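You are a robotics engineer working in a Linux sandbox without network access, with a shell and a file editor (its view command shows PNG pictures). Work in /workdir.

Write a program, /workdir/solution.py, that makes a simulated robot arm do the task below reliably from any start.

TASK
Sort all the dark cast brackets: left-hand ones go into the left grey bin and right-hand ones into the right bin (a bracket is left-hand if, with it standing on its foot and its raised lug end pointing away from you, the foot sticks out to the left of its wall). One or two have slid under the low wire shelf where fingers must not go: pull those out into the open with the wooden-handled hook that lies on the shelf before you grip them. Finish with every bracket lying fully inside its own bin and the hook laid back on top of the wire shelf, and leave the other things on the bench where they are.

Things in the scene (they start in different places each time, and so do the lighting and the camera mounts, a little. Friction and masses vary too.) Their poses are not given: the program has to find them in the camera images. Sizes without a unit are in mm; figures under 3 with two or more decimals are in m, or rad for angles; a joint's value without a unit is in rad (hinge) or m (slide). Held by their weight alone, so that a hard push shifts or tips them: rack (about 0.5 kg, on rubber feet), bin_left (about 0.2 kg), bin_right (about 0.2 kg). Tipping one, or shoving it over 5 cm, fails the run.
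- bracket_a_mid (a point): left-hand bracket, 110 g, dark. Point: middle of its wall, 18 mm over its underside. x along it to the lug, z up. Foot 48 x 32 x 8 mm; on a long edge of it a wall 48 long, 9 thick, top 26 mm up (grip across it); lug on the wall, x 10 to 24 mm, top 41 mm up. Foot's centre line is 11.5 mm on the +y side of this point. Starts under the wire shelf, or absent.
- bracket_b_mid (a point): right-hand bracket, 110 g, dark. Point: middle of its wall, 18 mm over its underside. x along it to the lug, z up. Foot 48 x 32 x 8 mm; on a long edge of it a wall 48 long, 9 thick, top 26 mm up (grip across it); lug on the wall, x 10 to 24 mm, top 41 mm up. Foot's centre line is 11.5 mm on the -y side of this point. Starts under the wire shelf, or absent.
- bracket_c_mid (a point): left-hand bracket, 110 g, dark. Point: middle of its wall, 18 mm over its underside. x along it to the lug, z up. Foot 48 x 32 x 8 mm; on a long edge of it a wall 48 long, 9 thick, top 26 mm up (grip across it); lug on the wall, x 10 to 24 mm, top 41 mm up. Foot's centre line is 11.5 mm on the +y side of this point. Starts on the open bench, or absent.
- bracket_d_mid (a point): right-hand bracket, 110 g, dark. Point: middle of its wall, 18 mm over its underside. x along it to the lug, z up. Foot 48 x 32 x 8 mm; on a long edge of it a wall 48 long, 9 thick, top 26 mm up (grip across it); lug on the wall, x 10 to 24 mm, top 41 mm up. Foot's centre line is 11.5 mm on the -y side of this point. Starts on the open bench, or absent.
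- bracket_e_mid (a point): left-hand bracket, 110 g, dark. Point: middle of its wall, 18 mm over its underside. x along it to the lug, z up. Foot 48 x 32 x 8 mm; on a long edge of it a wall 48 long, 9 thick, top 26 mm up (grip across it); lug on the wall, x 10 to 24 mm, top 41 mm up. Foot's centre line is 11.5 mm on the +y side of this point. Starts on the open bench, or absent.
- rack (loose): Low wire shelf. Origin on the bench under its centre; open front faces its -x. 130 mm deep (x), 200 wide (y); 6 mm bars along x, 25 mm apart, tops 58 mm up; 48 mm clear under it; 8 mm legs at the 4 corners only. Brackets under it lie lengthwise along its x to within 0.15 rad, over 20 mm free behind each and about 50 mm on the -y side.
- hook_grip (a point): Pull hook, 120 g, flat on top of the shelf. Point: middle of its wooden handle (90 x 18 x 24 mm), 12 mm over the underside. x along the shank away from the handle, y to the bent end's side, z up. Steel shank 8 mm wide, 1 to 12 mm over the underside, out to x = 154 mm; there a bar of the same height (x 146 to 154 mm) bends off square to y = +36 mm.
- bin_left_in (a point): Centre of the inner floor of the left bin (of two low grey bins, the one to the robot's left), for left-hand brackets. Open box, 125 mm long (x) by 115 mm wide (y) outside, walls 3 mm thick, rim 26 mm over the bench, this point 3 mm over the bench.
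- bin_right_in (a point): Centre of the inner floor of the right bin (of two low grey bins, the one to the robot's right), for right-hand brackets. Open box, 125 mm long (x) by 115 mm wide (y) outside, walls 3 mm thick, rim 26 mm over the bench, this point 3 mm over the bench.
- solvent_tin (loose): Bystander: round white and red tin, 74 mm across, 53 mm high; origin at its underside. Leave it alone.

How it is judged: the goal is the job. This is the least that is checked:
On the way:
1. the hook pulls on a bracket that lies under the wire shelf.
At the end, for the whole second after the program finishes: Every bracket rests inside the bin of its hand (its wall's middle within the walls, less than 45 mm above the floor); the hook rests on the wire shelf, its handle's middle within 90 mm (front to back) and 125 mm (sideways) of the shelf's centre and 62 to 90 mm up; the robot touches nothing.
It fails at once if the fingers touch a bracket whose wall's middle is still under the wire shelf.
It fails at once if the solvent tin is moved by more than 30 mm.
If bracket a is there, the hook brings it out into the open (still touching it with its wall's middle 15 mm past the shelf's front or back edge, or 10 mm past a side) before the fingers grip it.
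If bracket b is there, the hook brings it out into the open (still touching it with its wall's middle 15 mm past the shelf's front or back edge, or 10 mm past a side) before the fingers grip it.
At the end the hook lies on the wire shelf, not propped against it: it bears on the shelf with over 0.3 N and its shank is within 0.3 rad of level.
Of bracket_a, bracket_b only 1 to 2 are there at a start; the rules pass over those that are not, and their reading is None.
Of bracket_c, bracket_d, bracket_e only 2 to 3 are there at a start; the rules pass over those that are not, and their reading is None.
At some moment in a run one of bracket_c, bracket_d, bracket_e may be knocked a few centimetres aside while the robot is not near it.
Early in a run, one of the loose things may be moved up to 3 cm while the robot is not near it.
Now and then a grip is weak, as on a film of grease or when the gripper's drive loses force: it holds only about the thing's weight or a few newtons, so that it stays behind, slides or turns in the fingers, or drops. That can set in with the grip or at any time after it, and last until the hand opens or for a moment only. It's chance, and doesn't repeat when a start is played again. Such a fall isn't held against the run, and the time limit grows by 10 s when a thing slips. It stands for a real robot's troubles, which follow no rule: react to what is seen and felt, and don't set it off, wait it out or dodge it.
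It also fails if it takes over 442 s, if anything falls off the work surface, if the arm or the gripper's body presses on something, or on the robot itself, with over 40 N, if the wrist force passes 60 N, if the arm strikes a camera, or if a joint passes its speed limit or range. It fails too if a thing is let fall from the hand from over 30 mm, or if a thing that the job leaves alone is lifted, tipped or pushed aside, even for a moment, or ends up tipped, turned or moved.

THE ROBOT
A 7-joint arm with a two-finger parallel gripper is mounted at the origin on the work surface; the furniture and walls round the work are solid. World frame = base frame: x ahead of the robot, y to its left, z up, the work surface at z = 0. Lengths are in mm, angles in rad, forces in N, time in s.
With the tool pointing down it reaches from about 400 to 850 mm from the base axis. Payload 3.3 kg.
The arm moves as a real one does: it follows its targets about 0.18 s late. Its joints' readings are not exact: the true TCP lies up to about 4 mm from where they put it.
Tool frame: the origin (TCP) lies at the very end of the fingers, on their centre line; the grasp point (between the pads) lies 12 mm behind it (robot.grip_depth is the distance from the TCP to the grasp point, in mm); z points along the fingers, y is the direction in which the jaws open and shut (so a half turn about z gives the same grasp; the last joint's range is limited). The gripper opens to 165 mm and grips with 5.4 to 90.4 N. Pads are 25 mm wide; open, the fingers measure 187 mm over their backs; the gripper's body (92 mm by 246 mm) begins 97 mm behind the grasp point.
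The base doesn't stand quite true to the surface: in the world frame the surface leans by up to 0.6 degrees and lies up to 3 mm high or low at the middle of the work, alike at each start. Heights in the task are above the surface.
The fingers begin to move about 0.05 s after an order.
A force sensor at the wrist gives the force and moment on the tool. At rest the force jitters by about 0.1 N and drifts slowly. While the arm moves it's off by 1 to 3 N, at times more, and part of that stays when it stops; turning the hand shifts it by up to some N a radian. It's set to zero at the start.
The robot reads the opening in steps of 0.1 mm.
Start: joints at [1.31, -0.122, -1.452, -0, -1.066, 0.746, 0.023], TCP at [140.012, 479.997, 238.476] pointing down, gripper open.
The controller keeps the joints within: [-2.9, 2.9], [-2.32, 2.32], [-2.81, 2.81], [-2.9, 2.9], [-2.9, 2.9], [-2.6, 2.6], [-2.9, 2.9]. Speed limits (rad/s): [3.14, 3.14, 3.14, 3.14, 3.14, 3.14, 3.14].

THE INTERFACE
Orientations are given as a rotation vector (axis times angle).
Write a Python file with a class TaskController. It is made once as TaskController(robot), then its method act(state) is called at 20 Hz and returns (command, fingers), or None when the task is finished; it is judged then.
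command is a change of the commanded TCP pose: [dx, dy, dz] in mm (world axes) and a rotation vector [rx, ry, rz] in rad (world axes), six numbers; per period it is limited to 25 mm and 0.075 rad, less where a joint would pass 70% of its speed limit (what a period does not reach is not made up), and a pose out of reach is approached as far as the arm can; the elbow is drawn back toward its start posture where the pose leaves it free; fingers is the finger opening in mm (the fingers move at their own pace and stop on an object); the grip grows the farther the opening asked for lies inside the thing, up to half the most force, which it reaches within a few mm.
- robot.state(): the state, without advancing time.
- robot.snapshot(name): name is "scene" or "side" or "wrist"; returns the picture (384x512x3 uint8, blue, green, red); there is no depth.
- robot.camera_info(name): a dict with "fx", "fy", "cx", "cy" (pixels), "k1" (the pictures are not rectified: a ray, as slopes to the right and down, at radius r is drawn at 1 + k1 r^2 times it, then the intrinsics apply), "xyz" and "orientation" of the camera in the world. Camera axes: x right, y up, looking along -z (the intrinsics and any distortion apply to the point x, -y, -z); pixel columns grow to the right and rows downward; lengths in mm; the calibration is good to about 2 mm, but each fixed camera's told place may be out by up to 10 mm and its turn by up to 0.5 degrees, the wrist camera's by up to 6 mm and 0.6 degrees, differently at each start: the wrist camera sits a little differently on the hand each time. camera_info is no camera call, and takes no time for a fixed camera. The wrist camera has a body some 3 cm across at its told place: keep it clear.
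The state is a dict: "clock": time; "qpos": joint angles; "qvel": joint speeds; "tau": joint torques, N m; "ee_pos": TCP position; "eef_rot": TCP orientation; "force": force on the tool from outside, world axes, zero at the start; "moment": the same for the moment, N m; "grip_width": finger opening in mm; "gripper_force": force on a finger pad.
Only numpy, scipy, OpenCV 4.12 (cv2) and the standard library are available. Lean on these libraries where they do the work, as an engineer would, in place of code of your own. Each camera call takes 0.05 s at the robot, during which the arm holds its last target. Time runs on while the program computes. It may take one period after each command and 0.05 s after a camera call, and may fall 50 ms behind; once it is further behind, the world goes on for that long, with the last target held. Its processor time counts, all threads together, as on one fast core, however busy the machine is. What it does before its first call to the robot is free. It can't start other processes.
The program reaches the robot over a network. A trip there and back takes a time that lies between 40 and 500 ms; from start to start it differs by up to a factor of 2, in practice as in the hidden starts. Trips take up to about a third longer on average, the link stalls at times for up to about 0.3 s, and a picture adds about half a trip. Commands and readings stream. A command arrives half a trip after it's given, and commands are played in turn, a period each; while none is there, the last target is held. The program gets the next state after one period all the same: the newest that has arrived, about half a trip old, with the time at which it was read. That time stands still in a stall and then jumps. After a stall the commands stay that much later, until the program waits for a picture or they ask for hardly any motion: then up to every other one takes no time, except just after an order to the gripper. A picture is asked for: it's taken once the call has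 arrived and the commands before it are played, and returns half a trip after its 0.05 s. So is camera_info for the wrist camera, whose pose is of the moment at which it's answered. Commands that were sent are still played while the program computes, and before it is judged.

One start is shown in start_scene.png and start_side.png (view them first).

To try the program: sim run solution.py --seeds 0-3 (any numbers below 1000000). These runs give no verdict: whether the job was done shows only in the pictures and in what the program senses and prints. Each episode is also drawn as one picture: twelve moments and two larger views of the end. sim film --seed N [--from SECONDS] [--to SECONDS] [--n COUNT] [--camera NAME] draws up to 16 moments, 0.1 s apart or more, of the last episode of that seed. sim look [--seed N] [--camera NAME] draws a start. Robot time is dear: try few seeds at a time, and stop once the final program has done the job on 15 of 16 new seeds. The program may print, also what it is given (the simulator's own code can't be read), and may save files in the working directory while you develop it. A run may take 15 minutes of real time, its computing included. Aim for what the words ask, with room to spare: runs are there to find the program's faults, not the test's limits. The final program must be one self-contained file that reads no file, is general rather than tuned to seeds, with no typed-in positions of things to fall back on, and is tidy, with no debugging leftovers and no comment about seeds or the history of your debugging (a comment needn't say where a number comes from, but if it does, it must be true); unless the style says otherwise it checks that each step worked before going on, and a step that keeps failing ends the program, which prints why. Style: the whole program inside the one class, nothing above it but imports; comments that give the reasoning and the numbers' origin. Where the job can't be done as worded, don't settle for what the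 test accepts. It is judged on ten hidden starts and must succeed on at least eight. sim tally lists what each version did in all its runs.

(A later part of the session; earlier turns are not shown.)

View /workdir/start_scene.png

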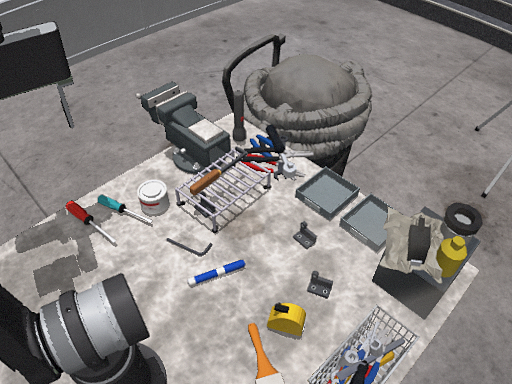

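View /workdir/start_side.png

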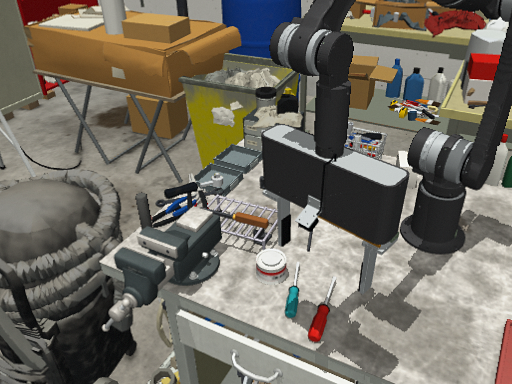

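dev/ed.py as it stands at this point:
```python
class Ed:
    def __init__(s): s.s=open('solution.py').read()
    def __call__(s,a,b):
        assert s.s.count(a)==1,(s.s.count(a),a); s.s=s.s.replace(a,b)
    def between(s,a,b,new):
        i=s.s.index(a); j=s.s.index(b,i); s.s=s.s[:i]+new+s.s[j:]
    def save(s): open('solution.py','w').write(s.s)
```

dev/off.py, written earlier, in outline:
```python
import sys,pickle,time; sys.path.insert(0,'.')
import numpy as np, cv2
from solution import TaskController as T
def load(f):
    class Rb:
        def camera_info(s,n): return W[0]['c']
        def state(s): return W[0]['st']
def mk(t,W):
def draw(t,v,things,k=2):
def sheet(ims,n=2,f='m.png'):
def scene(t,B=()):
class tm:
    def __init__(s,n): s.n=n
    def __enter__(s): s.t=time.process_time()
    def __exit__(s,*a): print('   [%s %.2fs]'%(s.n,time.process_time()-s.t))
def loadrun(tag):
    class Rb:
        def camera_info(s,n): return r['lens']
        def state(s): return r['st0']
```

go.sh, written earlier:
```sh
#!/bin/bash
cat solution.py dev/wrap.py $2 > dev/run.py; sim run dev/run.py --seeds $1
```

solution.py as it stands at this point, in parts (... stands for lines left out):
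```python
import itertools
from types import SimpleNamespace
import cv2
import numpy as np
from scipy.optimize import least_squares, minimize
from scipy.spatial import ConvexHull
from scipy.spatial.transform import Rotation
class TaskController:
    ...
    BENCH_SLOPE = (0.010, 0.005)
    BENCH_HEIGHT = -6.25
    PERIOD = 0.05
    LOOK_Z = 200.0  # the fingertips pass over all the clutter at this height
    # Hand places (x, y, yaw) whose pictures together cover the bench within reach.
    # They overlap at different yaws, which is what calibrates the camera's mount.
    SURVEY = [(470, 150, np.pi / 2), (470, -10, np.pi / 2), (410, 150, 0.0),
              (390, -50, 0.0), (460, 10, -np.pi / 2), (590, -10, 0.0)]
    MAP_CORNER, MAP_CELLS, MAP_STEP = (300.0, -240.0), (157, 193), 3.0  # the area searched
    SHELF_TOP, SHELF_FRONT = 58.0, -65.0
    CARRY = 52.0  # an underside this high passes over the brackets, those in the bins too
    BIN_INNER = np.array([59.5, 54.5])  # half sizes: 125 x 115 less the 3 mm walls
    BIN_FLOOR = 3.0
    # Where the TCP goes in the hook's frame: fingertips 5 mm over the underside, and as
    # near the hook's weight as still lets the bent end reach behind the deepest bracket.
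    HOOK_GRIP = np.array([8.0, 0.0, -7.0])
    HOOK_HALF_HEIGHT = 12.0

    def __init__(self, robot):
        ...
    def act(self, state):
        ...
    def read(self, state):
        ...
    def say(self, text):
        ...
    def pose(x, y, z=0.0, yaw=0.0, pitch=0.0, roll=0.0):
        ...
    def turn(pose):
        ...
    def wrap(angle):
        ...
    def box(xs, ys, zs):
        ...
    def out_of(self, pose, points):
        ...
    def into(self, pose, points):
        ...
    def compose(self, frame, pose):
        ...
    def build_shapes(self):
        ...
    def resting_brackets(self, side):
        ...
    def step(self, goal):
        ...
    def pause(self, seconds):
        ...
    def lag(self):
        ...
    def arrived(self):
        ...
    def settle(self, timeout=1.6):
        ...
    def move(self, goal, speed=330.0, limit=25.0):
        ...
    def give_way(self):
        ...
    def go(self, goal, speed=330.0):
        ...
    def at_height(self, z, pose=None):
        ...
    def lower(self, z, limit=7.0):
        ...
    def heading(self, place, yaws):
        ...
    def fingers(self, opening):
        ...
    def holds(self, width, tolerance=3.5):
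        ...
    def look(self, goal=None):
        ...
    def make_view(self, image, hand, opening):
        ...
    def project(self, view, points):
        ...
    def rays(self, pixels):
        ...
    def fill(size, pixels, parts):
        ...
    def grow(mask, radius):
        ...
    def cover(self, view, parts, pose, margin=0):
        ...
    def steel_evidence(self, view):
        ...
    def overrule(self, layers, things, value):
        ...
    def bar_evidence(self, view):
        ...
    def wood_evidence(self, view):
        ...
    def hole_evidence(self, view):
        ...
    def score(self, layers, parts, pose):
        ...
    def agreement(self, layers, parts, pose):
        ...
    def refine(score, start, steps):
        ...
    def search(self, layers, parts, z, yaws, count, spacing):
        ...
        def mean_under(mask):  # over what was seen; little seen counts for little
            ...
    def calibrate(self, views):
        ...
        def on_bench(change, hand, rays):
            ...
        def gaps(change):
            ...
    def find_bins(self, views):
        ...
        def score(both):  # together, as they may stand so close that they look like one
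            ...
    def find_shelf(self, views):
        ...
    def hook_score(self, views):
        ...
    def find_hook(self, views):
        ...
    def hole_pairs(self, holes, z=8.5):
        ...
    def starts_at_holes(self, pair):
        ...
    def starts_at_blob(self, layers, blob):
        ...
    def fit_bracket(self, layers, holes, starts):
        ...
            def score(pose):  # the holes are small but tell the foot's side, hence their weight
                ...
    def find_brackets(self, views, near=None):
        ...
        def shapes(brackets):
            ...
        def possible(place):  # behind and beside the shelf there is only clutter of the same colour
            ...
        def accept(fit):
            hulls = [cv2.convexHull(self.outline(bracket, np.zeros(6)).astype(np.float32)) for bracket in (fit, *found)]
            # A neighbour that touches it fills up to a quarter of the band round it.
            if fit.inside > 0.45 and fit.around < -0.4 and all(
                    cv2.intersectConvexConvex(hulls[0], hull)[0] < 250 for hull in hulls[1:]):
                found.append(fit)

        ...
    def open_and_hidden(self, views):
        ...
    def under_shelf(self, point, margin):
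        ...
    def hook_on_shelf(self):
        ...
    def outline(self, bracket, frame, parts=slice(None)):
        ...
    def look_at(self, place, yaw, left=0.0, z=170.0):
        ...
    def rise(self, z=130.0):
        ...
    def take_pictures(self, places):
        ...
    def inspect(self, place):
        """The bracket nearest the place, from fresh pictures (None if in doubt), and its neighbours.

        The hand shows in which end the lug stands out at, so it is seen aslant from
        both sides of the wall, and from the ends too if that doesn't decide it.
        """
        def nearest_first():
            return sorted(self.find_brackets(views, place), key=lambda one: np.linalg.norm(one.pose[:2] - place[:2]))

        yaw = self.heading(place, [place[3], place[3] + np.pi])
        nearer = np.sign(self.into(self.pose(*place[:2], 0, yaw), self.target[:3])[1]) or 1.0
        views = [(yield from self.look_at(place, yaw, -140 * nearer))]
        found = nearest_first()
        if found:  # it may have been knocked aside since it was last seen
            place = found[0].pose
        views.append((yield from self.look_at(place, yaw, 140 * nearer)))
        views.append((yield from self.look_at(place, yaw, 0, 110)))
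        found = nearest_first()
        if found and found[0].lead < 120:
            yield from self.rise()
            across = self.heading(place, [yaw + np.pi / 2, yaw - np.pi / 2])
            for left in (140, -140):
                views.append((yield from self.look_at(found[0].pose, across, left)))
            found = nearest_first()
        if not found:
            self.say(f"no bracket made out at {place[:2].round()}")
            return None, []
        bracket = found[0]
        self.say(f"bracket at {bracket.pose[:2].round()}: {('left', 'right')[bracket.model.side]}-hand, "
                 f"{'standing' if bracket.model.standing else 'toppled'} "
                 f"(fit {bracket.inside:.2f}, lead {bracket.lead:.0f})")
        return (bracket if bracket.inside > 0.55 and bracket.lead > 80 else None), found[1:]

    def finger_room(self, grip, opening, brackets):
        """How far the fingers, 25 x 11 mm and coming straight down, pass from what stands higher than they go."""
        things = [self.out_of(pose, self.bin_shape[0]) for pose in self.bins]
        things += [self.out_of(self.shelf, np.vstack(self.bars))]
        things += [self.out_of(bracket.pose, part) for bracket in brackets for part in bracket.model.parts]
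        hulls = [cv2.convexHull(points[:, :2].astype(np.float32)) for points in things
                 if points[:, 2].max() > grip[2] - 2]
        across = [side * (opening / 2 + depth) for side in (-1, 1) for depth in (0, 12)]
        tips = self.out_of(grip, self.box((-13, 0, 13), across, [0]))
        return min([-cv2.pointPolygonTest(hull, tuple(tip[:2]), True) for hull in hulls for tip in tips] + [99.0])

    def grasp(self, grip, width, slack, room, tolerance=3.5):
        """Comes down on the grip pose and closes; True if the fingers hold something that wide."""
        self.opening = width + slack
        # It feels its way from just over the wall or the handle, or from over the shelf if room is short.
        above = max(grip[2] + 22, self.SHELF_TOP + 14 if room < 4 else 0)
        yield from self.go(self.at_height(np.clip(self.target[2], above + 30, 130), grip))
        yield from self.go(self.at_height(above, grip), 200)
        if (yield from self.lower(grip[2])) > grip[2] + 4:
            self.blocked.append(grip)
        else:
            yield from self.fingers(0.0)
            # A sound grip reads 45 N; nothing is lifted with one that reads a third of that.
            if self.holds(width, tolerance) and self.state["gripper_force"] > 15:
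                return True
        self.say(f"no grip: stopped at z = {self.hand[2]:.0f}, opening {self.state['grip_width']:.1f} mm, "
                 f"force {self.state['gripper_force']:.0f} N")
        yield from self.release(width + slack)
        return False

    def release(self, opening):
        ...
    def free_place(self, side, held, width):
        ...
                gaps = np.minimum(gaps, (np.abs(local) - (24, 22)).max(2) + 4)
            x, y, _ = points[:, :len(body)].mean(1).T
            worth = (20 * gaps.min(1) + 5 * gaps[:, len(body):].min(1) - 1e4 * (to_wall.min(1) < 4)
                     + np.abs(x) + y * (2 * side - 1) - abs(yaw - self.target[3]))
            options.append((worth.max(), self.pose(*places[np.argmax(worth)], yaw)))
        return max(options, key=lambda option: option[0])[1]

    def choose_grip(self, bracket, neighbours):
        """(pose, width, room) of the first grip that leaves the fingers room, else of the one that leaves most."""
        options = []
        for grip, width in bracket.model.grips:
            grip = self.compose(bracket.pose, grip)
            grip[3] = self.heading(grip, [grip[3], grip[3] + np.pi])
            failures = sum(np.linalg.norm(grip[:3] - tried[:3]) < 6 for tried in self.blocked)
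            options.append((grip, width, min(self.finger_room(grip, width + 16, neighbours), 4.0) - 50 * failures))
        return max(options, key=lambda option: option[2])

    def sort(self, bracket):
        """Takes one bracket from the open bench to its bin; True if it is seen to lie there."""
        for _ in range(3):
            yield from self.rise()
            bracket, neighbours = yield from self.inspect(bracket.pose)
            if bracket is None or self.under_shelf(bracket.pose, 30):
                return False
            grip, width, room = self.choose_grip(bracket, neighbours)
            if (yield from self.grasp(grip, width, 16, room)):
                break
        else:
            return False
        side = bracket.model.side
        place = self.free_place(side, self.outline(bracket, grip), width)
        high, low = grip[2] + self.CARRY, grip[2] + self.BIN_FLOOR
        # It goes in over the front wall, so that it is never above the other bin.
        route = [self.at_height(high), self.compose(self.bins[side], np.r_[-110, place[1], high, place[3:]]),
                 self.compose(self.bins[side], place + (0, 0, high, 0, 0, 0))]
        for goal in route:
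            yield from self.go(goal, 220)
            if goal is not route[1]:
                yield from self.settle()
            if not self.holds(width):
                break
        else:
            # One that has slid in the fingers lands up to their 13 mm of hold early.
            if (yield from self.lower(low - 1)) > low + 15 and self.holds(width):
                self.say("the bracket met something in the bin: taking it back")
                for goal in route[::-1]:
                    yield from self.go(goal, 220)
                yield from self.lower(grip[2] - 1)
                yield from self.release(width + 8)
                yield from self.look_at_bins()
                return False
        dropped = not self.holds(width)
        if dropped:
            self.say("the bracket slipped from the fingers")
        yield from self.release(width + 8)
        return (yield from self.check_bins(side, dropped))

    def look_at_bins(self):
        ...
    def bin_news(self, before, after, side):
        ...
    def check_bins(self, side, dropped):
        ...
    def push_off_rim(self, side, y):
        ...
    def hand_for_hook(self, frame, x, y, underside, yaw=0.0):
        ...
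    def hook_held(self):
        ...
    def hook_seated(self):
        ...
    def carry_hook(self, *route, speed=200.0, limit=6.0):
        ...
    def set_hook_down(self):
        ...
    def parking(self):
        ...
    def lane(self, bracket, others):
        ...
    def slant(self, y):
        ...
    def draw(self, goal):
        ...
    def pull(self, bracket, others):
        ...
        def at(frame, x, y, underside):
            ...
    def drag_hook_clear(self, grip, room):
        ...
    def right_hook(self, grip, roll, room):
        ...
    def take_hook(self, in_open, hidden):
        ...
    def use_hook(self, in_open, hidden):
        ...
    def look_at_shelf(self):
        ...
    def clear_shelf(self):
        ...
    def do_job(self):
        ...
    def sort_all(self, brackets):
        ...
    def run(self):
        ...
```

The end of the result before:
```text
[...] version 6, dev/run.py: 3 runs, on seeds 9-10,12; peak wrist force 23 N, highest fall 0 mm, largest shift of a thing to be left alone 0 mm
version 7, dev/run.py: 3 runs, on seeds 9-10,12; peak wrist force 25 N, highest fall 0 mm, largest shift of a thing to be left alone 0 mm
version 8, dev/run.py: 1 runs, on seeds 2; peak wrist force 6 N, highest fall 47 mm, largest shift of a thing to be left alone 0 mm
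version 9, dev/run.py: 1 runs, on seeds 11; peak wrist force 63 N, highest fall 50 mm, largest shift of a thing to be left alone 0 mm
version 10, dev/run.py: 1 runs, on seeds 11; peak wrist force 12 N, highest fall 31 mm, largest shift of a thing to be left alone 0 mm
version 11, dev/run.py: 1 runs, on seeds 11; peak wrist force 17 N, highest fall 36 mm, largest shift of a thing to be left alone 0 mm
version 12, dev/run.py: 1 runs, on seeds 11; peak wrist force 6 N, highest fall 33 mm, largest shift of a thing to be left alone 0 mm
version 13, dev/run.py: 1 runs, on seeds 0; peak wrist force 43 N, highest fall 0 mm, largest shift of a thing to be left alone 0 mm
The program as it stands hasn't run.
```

```bash
cd /workdir && cp solution.py dev/sol_before_clutter.py && cat > dev/e20.py <<'EOF'
import sys; sys.path.insert(0,'dev')
from ed import Ed
rep=Ed()
rep('''        """The bracket nearest the place, from fresh pictures (None if in doubt), and its neighbours.
''','''        """The bracket nearest the place (None if in doubt), its neighbours, and the fresh pictures of them.
''')
rep('''            return None, []
''','''            return None, [], views
''')
rep('''bracket.lead > 80 else None), found[1:]
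''','''bracket.lead > 80 else None), found[1:], views
''')
rep('''    def finger_room(self, grip, opening, brackets):''','''    def cluttered(self, views, points):
        """True if a point lies in one of the brightly coloured bystanders, as every picture that shows it agrees."""
        votes = np.array([cv2.remap(np.where(np.abs(view.blue) > 0.45, 1.0, -1.0) * view.clear,
                                    self.project(view, points).astype(np.float32)[None], None, cv2.INTER_NEAREST)[0]
                          for view in views])
        return ((votes.min(0) >= 0) & (votes.sum(0) >= 2)).any()

    def finger_room(self, grip, opening, brackets):''')
rep('''        # It feels its way from just over the wall or the handle, or from over the shelf if room is short.
        above = max(grip[2] + 22, self.SHELF_TOP + 14 if room < 4 else 0)''','''        # It feels its way from just over the wall or the handle, or from over the clutter if room is short.
        above = max(grip[2] + 22, self.OVER_CLUTTER if room < 4 else 0)''')
rep('''    BIN_INNER =''','''    OVER_CLUTTER = 80.0  # and this high, over the shelf and the tape measure
    BIN_INNER =''')
rep.between('''    def choose_grip(self, bracket, neighbours):''','''        return max(options, key=lambda option: option[2])''','''    def choose_grip(self, bracket, neighbours, views):
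        """(pose, width, room) of the first grip that leaves the fingers room, else of the one that leaves most."""
        options = []
        for grip, width in bracket.model.grips:
            grip = self.compose(bracket.pose, grip)
            grip[3] = self.heading(grip, [grip[3], grip[3] + np.pi])
            room = min(self.finger_room(grip, width + 16, neighbours), 4.0)
            across = np.outer((-1, 1), width / 2 + np.array([8, 15, 22])).ravel()
            path = self.out_of(grip, self.box((-15, 0, 15), across, np.arange(0, 50, 7)))  # the fingers' and 2 mm more
            failures = sum(np.linalg.norm(grip[:3] - tried[:3]) < 6 for tried in self.blocked)
            options.append((grip, width, room - 10 * self.cluttered(views, path) - 50 * failures))
''')
rep("bracket, neighbours = yield from self.inspect(bracket.pose)","bracket, neighbours, views = yield from self.inspect(bracket.pose)")
rep("self.choose_grip(bracket, neighbours)\n","self.choose_grip(bracket, neighbours, views)\n")
rep('''        # It goes in over the front wall, so that it is never above the other bin.
        route = [self.at_height(high), self.compose(self.bins[side], np.r_[-110, place[1], high, place[3:]]),
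                 self.compose(self.bins[side], place + (0, 0, high, 0, 0, 0))]
''','''        # It goes in over the front wall, so that it is never above the other bin.
        route = [self.at_height(high), self.compose(self.bins[side], np.r_[-110, place[1], high, place[3:]]),
                 self.compose(self.bins[side], place + (0, 0, high, 0, 0, 0))]
        swept = np.linspace(route[0], route[1], 12)[:, None, :3] + self.box(*[np.arange(-36, 37, 9)] * 2, [-grip[2] - 8])
        if self.cluttered(views, swept.reshape(-1, 3)):
            route[0][2] = route[1][2] = grip[2] + self.OVER_CLUTTER
''')
rep('''            if fit.inside > 0.45 and fit.around < -0.4 and all(
                    cv2.intersectConvexConvex(hulls[0], hull)[0] < 250 for hull in hulls[1:]):
''','''            overlap = max([cv2.intersectConvexConvex(hulls[0], hull)[0] for hull in hulls[1:]], default=0)
            # A neighbour that touches it fills up to a quarter of the band round it.
            if fit.inside > 0.45 and fit.around < -0.4 and overlap < 250:
''')
rep('''            # A neighbour that touches it fills up to a quarter of the band round it.
            overlap''','''            overlap''')
rep.save()
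EOF
python3 dev/e20.py; cat > dev/t9.py <<'EOF'
from off import *
ims=[]
for tag in sys.argv[1:]:
    t,V,r=loadrun(tag); t.find_bins(V[5:6]); t.find_shelf(V[:6]); t.find_hook(V[:6])
    for i in range(8,len(V)):
        if abs(V[i].hand[2]-110)<2:
            t.hook=V[i].d['hook']; t.shelf=V[i].d['shelf']; near=t.out_of(V[i].hand,(66,-23,0)); vs=V[i-2:i+1]
            B=sorted(t.find_brackets(vs,near),key=lambda b:np.linalg.norm(b.pose[:2]-near[:2]))
            if not B: continue
            t.target=V[i].hand
            g,w,room=t.choose_grip(B[0],B[1:],vs)
            hi=g[2]+52; r1=t.compose(t.bins[B[0].model.side],t.pose(-110,0,hi))
            sw=np.linspace(t.at_height(hi,g),r1,12)[:,None,:3]+t.box(*[np.arange(-36,37,9)]*2,[-g[2]-8])
            print(tag,int(V[i].t),B[0].pose[:2],'z',g[2],'room',room,'swept',t.cluttered(vs,sw.reshape(-1,3)))
    # occupancy map
    vs=V[:6]; M=[]
    for z in (13,28,44,60,75):
        m=np.zeros((70,60),np.uint8)
        for a in range(70):
            for b in range(60): m[a,b]=255*t.cluttered(vs,np.array([[650-a*6,150-b*7,z]],float)) if False else 0
        pts=np.array([[650-a*3,330-b*3,z] for a in range(140) for b in range(190)],float)
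        votes=np.array([cv2.remap(np.where(np.abs(v.blue)>.45,1.,-1.)*v.clear,t.project(v,pts).astype(np.float32)[None],None,cv2.INTER_NEAREST)[0] for v in vs])
        M.append((((votes.min(0)>=0)&(votes.sum(0)>=2))*200+((votes!=0).sum(0)>=2)*55).reshape(140,190).astype(np.uint8))
    ims.append(np.hstack(M))
cv2.imwrite('m.png',cv2.resize(np.vstack(ims),None,fx=1.5,fy=1.5))
EOF
cd /workdir && python3 dev/t9.py 5353 5829 22820 1470 2>&1 | tail -40; awk 'length>120' solution.py
```

```text
5353 34 [430.37  54.82] z 12.999999999999998 room 4.0 swept False
5353 60 [501.35 -28.04] z 12.999999999999996 room 4.0 swept False
5353 99 [416.76 -58.65] z 13.0 room 4.0 swept False
5353 204 [505.79  93.02] z 13.0 room 4.0 swept False
5353 233 [400.84  83.63] z 13.0 room 4.0 swept False
5829 34 [434.21  62.45] z 13.0 room 4.0 swept False
5829 59 [ 411.81 -101.51] z 13.0 room 4.0 swept False
5829 99 [535.86 -18.86] z 12.999999999999998 room 4.0 swept False
5829 197 [496.33  82.83] z 12.999999999999998 room 4.0 swept False
5829 227 [417.94  80.91] z 13.0 room 4.0 swept False
22820 37 [434.99  63.78] z 13.000000000000004 room 4.0 swept False
22820 67 [ 404.11 -125.88] z 12.999999999999998 room 4.0 swept False
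22820 109 [574.05  -0.21] z 28.5 room 4.0 swept False
22820 270 [487.77 103.03] z 13.0 room 4.0 swept False
22820 301 [409.47 104.02] z 12.999999999999998 room 4.0 swept False
1470 39 [502.73 -10.01] z 13.0 room 4.0 swept False
1470 68 [ 407.12 -114.37] z 13.0 room 4.0 swept False
1470 98 [444.75  64.41] z 13.0 room 4.0 swept False
1470 208 [500.61  85.58] z 13.0 room 4.0 swept False
1470 240 [436.6   80.69] z 13.0 room 4.0 swept False
        swept = np.linspace(route[0], route[1], 12)[:, None, :3] + self.box(*[np.arange(-36, 37, 9)] * 2, [-grip[2] - 8])
```

View /workdir/m.png

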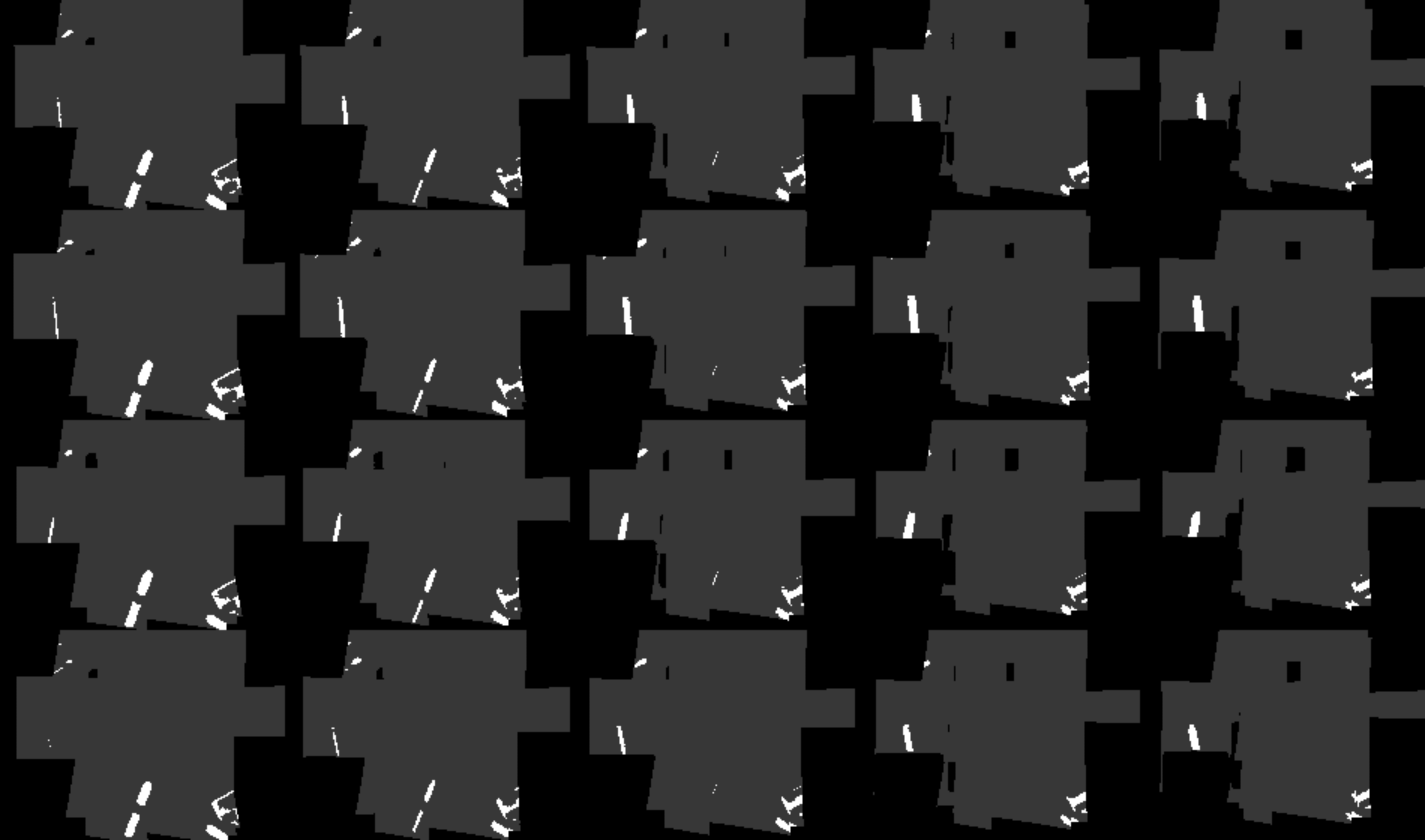

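```bash
cd /workdir && cat > dev/e21.py <<'EOF'
import sys; sys.path.insert(0,'dev')
from ed import Ed
rep=Ed()
rep.between('''        votes = np.array([cv2.remap(np.where(np.abs(view.blue) > 0.45''','''    def finger_room''','''        votes = []
        for view in views:
            coloured = (np.abs(view.blue) > 0.45).astype(np.uint8)
            coloured = cv2.morphologyEx(coloured, cv2.MORPH_CLOSE, np.ones((25, 25), np.uint8))  # with their black parts
            pixels = self.project(view, points).astype(np.float32)[None]
            votes.append(cv2.remap((coloured * 2.0 - 1) * view.clear, pixels, None, cv2.INTER_NEAREST)[0])
        return ((np.min(votes, 0) >= 0) & (np.sum(votes, 0) >= 2)).any()

''')
rep('''        swept = np.linspace(route[0], route[1], 12)[:, None, :3] + self.box(*[np.arange(-36, 37, 9)] * 2, [-grip[2] - 8])
        if self.cluttered(views, swept.reshape(-1, 3)):
''','''        under = self.box(np.arange(-36, 37, 9), np.arange(-36, 37, 9), [-grip[2] - 8])  # however it is turned
        if self.cluttered(views, np.vstack([pose[:3] + under for pose in np.linspace(route[0], route[1], 12)])):
''')
rep.save()
EOF
python3 dev/e21.py; python3 dev/t9.py 5353 5829 22820 1470 2>&1 | grep -c "room 4.0 swept False"; awk 'length>120' solution.py; python3 -m pyflakes solution.py; sim run solution.py --seeds 100-103
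```

```text
20
            coloured = cv2.morphologyEx(coloured, cv2.MORPH_CLOSE, np.ones((25, 25), np.uint8))  # with their black parts
seed 100: ran (179.07 s, 14.81 s of it while the program computed)
  peaks (forces smoothed over 0.04 s; joint_speed as a share of its limit): {'wrist_N': 6.3, 'joint_speed': 0.57}
  printed:
      22.8 s  2 in the open, 1 under the shelf
      34.2 s  bracket at [491. -25.]: left-hand, standing (fit 0.75, lead 188)
      54.1 s  1 in the left bin
      60.2 s  bracket at [467.  75.]: left-hand, standing (fit 0.75, lead 236)
      80.4 s  2 in the left bin
      89.5 s  1 under the shelf, hook on the shelf
     102.2 s  pulling out the bracket at [491. 228.]
     137.8 s  0 under the shelf, hook on the shelf
     146.7 s  bracket at [488.  92.]: right-hand, standing (fit 0.76, lead 189)
     166.9 s  1 in the right bin
     176.5 s  0 in the open, 0 under the shelf
     176.5 s  done: 2 left-hand and 1 right-hand brackets sorted
seed 101: ran (256.61 s, 15.46 s of it while the program computed)
  peaks (forces smoothed over 0.04 s; joint_speed as a share of its limit): {'wrist_N': 6.35, 'joint_speed': 0.54}
  printed:
      24.3 s  3 in the open, 1 under the shelf
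      36.9 s  bracket at [487. -28.]: left-hand, standing (fit 0.80, lead 199)
      43.8 s  no grip: stopped at z = 13, opening 9.0 mm, force 2 N
      53.0 s  bracket at [486. -29.]: left-hand, standing (fit 0.81, lead 146)
      74.4 s  1 in the left bin
      81.8 s  bracket at [434.  60.]: right-hand, standing (fit 0.80, lead 223)
     104.5 s  1 in the right bin
     112.2 s  bracket at [ 374. -144.]: left-hand, standing (fit 0.80, lead 306)
     118.7 s  no grip: stopped at z = 28, opening 8.9 mm, force 2 N
     126.8 s  bracket at [ 372. -144.]: left-hand, standing (fit 0.81, lead 232)
     149.4 s  2 in the left bin
     159.2 s  1 under the shelf, hook on the shelf
     171.6 s  pulling out the bracket at [408. 212.]
     210.2 s  0 under the shelf, hook on the shelf
     219.0 s  bracket at [440.  87.]: left-hand, standing (fit 0.78, lead 129)
     244.2 s  3 in the left bin
     254.6 s  0 in the open, 0 under the shelf
     254.6 s  done: 3 left-hand and 1 right-hand brackets sorted
seed 102: ran (364.12 s, 36.62 s of it while the program computed)
  peaks (forces smoothed over 0.04 s; joint_speed as a share of its limit): {'wrist_N': 56.84, 'joint_speed': 0.55}
  printed:
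      23.9 s  3 in the open, 1 under the shelf
      37.1 s  bracket at [528.  -3.]: right-hand, standing (fit 0.83, lead 238)
      57.6 s  1 in the right bin
      64.9 s  bracket at [420.  56.]: left-hand, standing (fit 0.82, lead 294)
      84.4 s  1 in the left bin
      91.6 s  bracket at [ 415. -116.]: left-hand, standing (fit 0.85, lead 315)
     112.8 s  2 in the left bin
     122.0 s  1 under the shelf, hook on the shelf
     135.1 s  pulling out the bracket at [383. 228.]
     151.4 s  the hook has slid -32 mm and turned -0.03 rad in the fingers
     170.4 s  0 under the shelf, hook off the shelf
     201.7 s  0 under the shelf, hook on the shelf
     211.3 s  bracket at [409.  88.]: right-hand, standing (fit 0.81, lead 182)
     233.2 s  2 in the right bin
     240.5 s  no bracket made out at [ 538. -210.]
     250.5 s  1 in the open, 0 under the shelf
     259.7 s  no bracket made out at [ 552. -157.]
     270.2 s  1 in the open, 0 under the shelf
     279.1 s  no bracket made out at [ 552. -158.]
     289.6 s  1 in the open, 0 under the shelf
     299.1 s  no bracket made out at [ 552. -158.]
     309.6 s  1 in the open, 0 under the shelf
     318.6 s  no bracket made out at [ 552. -158.]
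     328.9 s  1 in the open, 0 under the shelf
     344.4 s  no bracket made out at [ 556. -172.]
     361.6 s  0 in the open, 0 under the shelf
     361.6 s  stopped: a bracket seen earlier is neither in its bin nor on the bench
seed 103: ran (98.13 s, 6.99 s of it while the program computed)
  peaks (forces smoothed over 0.04 s; joint_speed as a share of its limit): {'wrist_N': 14.32, 'joint_speed': 0.53}
  printed:
      24.1 s  2 in the open, 0 under the shelf
      35.4 s  bracket at [423.  57.]: left-hand, standing (fit 0.59, lead 241)
      58.1 s  1 in the left bin
      65.4 s  bracket at [ 435. -148.]: right-hand, standing (fit 0.69, lead 297)
      85.5 s  1 in the right bin
      95.9 s  0 in the open, 0 under the shelf
      95.9 s  done: 1 left-hand and 1 right-hand brackets sorted
seed 100 drawn, picture: /workdir/pics/film_24_100.png
seed 101 drawn, picture: /workdir/pics/film_24_101.png
seed 102 drawn, picture: /workdir/pics/film_24_102.png
seed 103 drawn, picture: /workdir/pics/film_24_103.png
4 run
```

View /workdir/pics/film_24_102.png

View /workdir/pics/film_24_103.png

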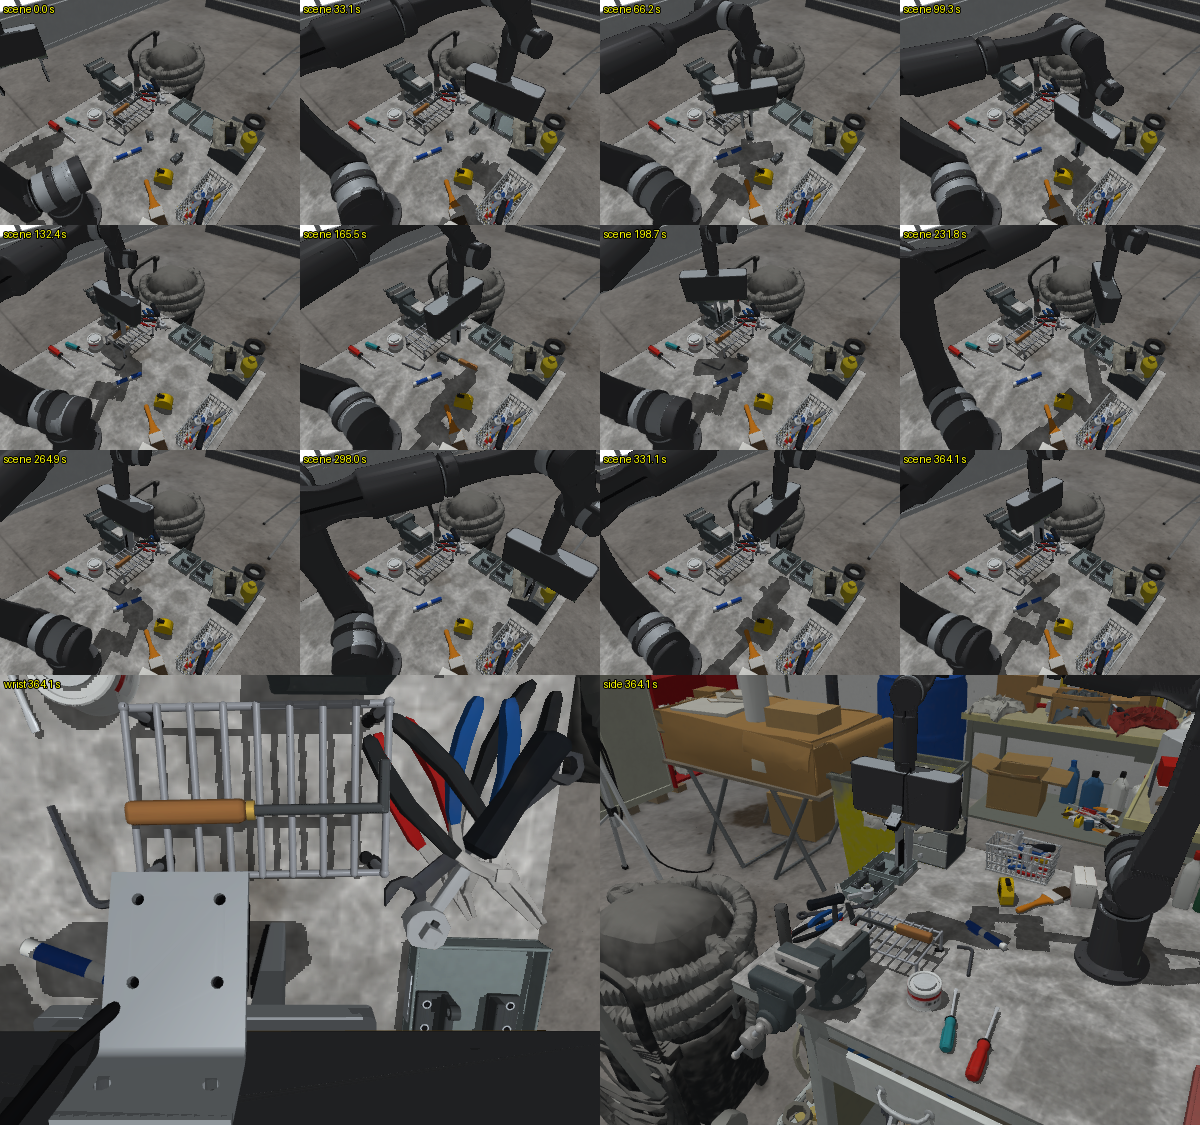

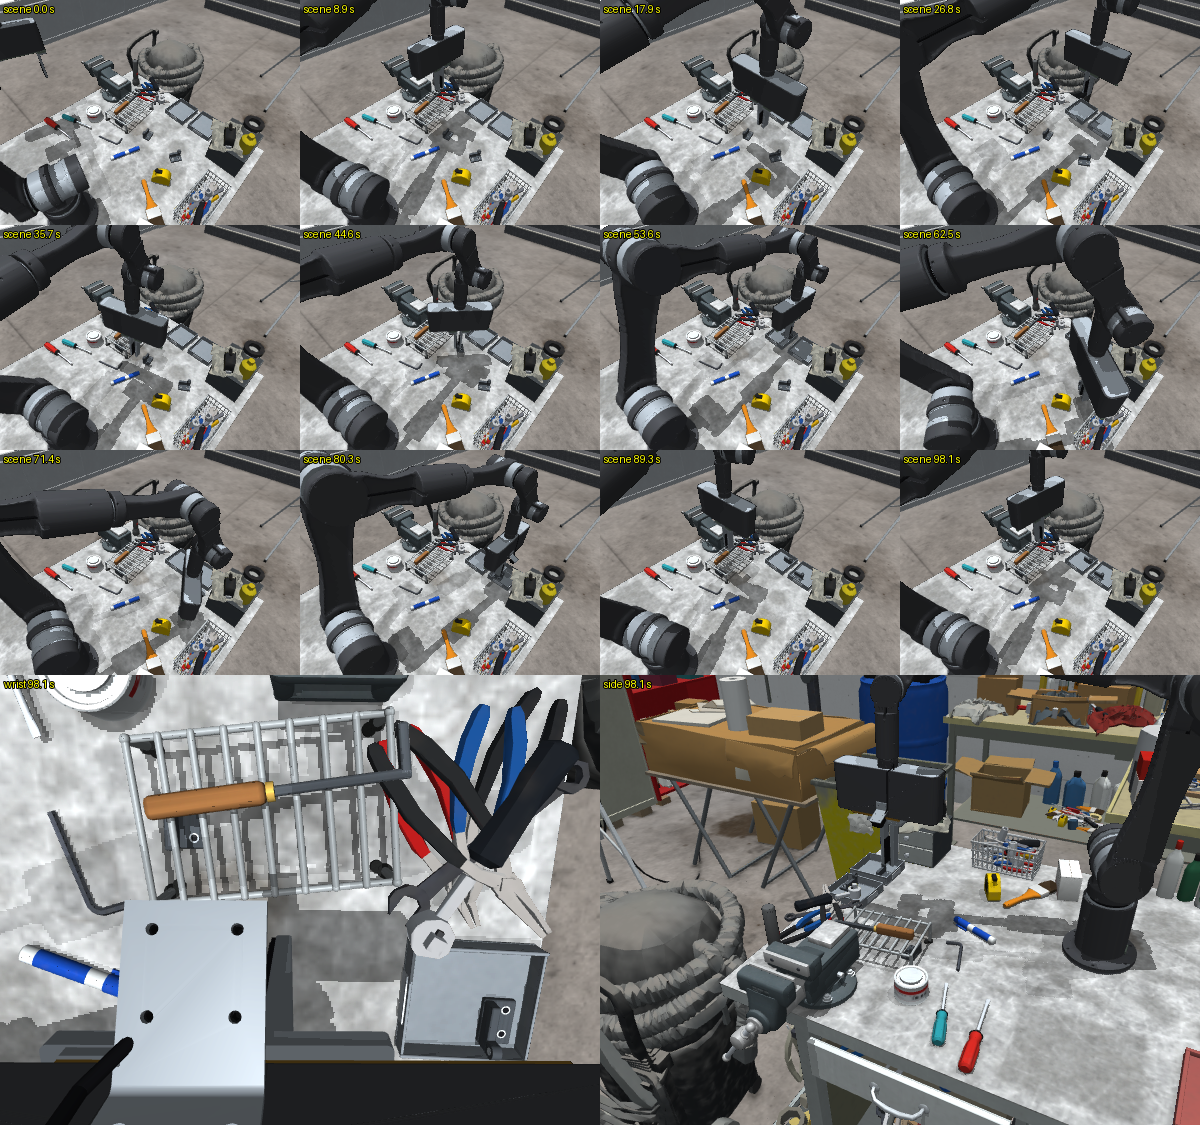

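```bash
cd /workdir && sim film --seed 102 --from 144 --to 160 --n 16 --camera side; sim film --seed 102 --from 233 --to 260 --n 16 --camera scene; sim tally | tail -3
```

```text
picture: /workdir/pics/part_12_102.png
picture: /workdir/pics/part_13_102.png
version 12, dev/run.py: 1 runs, on seeds 11; peak wrist force 6 N, highest fall 33 mm, largest shift of a thing to be left alone 0 mm
version 13, dev/run.py: 1 runs, on seeds 0; peak wrist force 43 N, highest fall 0 mm, largest shift of a thing to be left alone 0 mm
version 14, solution.py as it stands: 4 runs, on seeds 100-103; peak wrist force 57 N, highest fall 0 mm, largest shift of a thing to be left alone 0 mm
```

View /workdir/pics/part_12_102.png

View /workdir/pics/part_13_102.png

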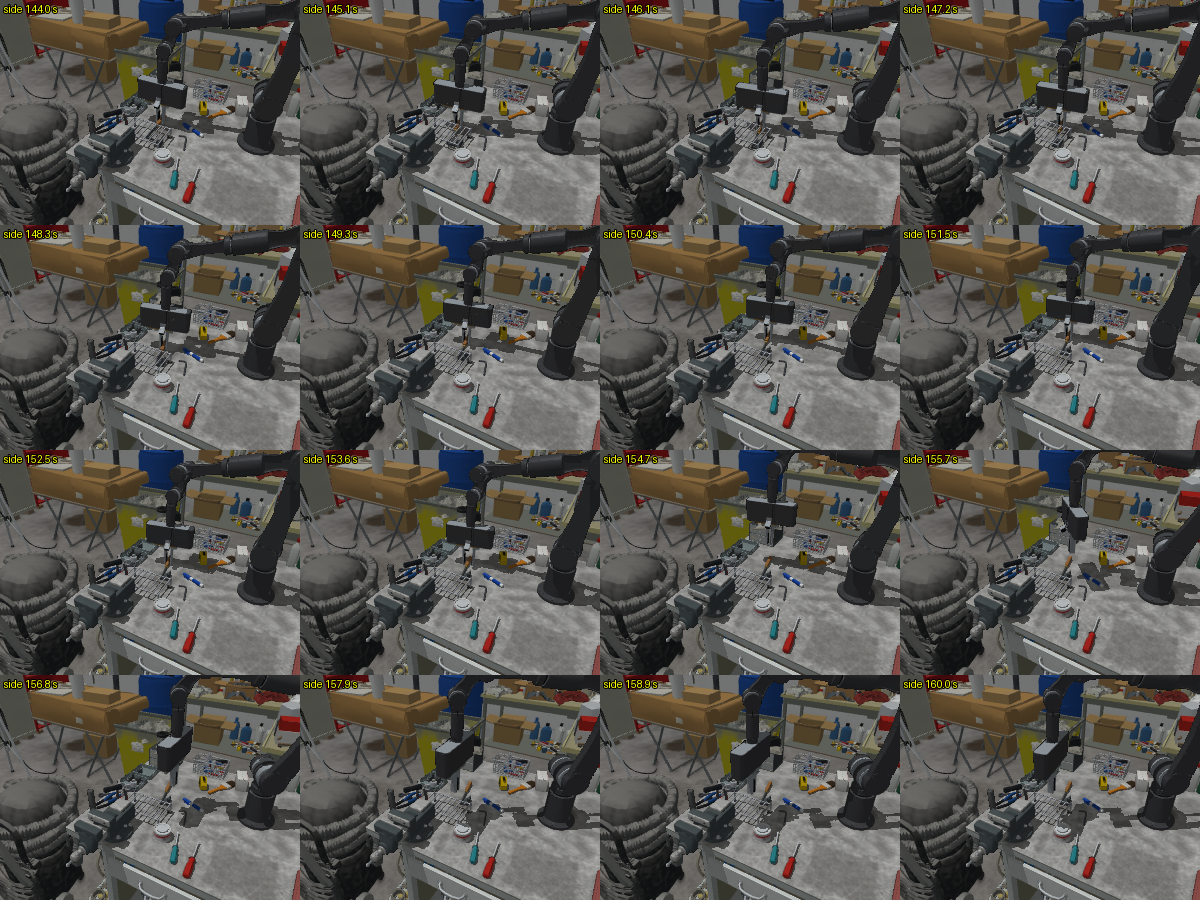

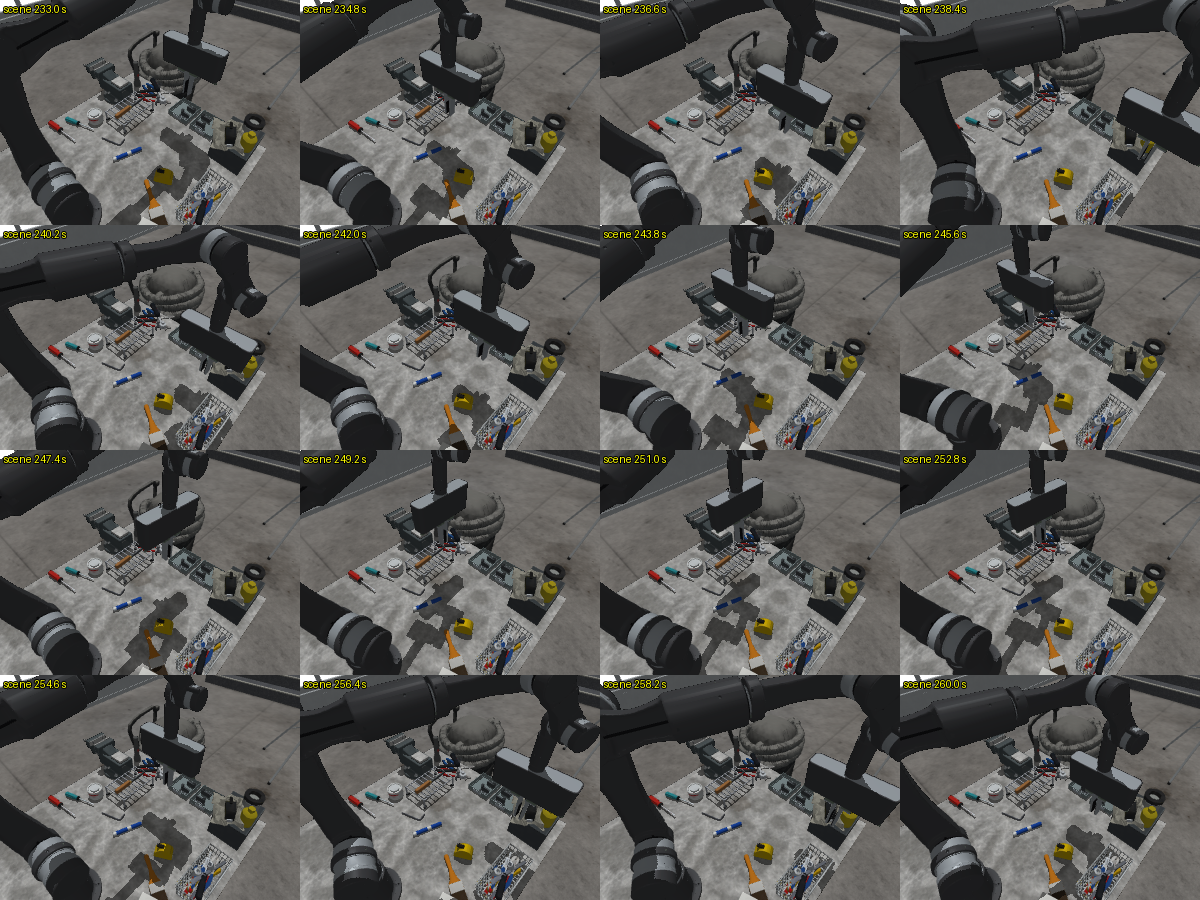

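```bash
cd /workdir && sim film --seed 102 --from 332 --to 346 --n 16 --camera scene; dev/go.sh 103
```

```text
picture: /workdir/pics/part_14_102.png
seed 103: ran (98.78 s, 7.15 s of it while the program computed)
  peaks (forces smoothed over 0.04 s; joint_speed as a share of its limit): {'wrist_N': 5.95, 'joint_speed': 0.53}
  printed:
    tag 6844 [138.98797338 479.55515478 235.85749282]
    mount [ 2.   3.9 -1.6] [ 2.7 -2.8  4.5]
      24.1 s    shelf [462.48 213.44   1.67]
      24.1 s    hook [418.37 223.74  70.     0.13   0.     0.  ]
      24.1 s  2 in the open, 0 under the shelf
      35.5 s  bracket at [423.  58.]: left-hand, standing (fit 0.60, lead 234)
      57.3 s  1 in the left bin
      64.7 s  bracket at [ 435. -148.]: right-hand, standing (fit 0.70, lead 302)
      85.9 s  1 in the right bin
      96.2 s    shelf [462.52 213.26   1.67]
      96.2 s  0 in the open, 0 under the shelf
      96.2 s  done: 1 left-hand and 1 right-hand brackets sorted
seed 103 drawn, picture: /workdir/pics/film_25_103.png
1 run
```

View /workdir/pics/part_14_102.png

```bash
cd /workdir && cat > dev/t10.py <<'EOF'
from off import *
import copy
t,V,r=loadrun('6844'); t.find_bins(V[5:6]); t.find_shelf(V[:6]); t.find_hook(V[:6]); print(t.steel_blue,t.too_dark,t.bench_blue)
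ims=[];e=[]
for v in V[:3]:
    ims.append(cv2.resize(v.image,None,fx=1.3,fy=1.3)); ev=t.steel_evidence(v)[1]; h=t.hole_evidence(v)[1]
    e.append(cv2.resize((ev[...,None]*80+80+h[...,None]*(0,0,150)).clip(0,255).astype(np.uint8),None,fx=1.3,fy=1.3))
sheet(ims+e,3)
EOF
python3 dev/t10.py
```

View /workdir/m.png

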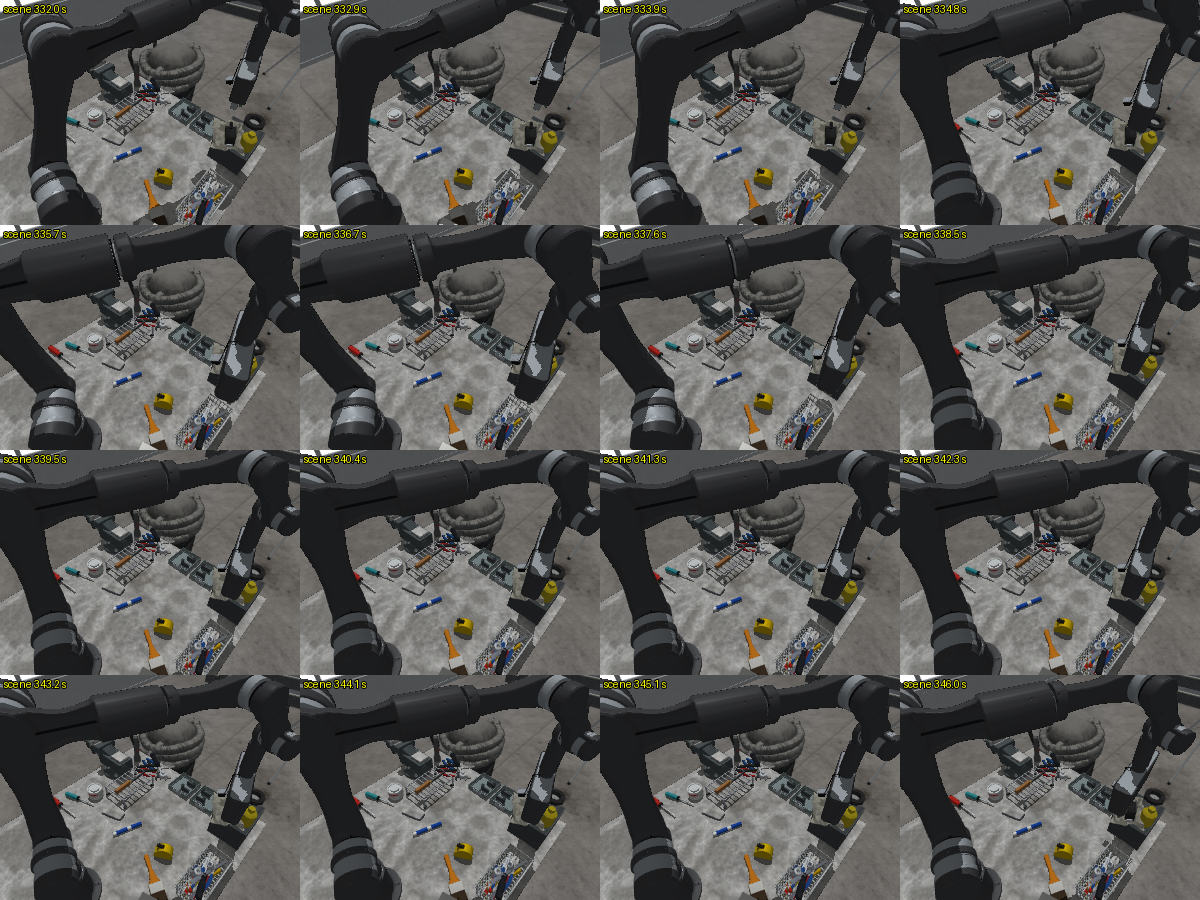

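```text
0.08275210857391357 42.5 0.009112279862165451
```

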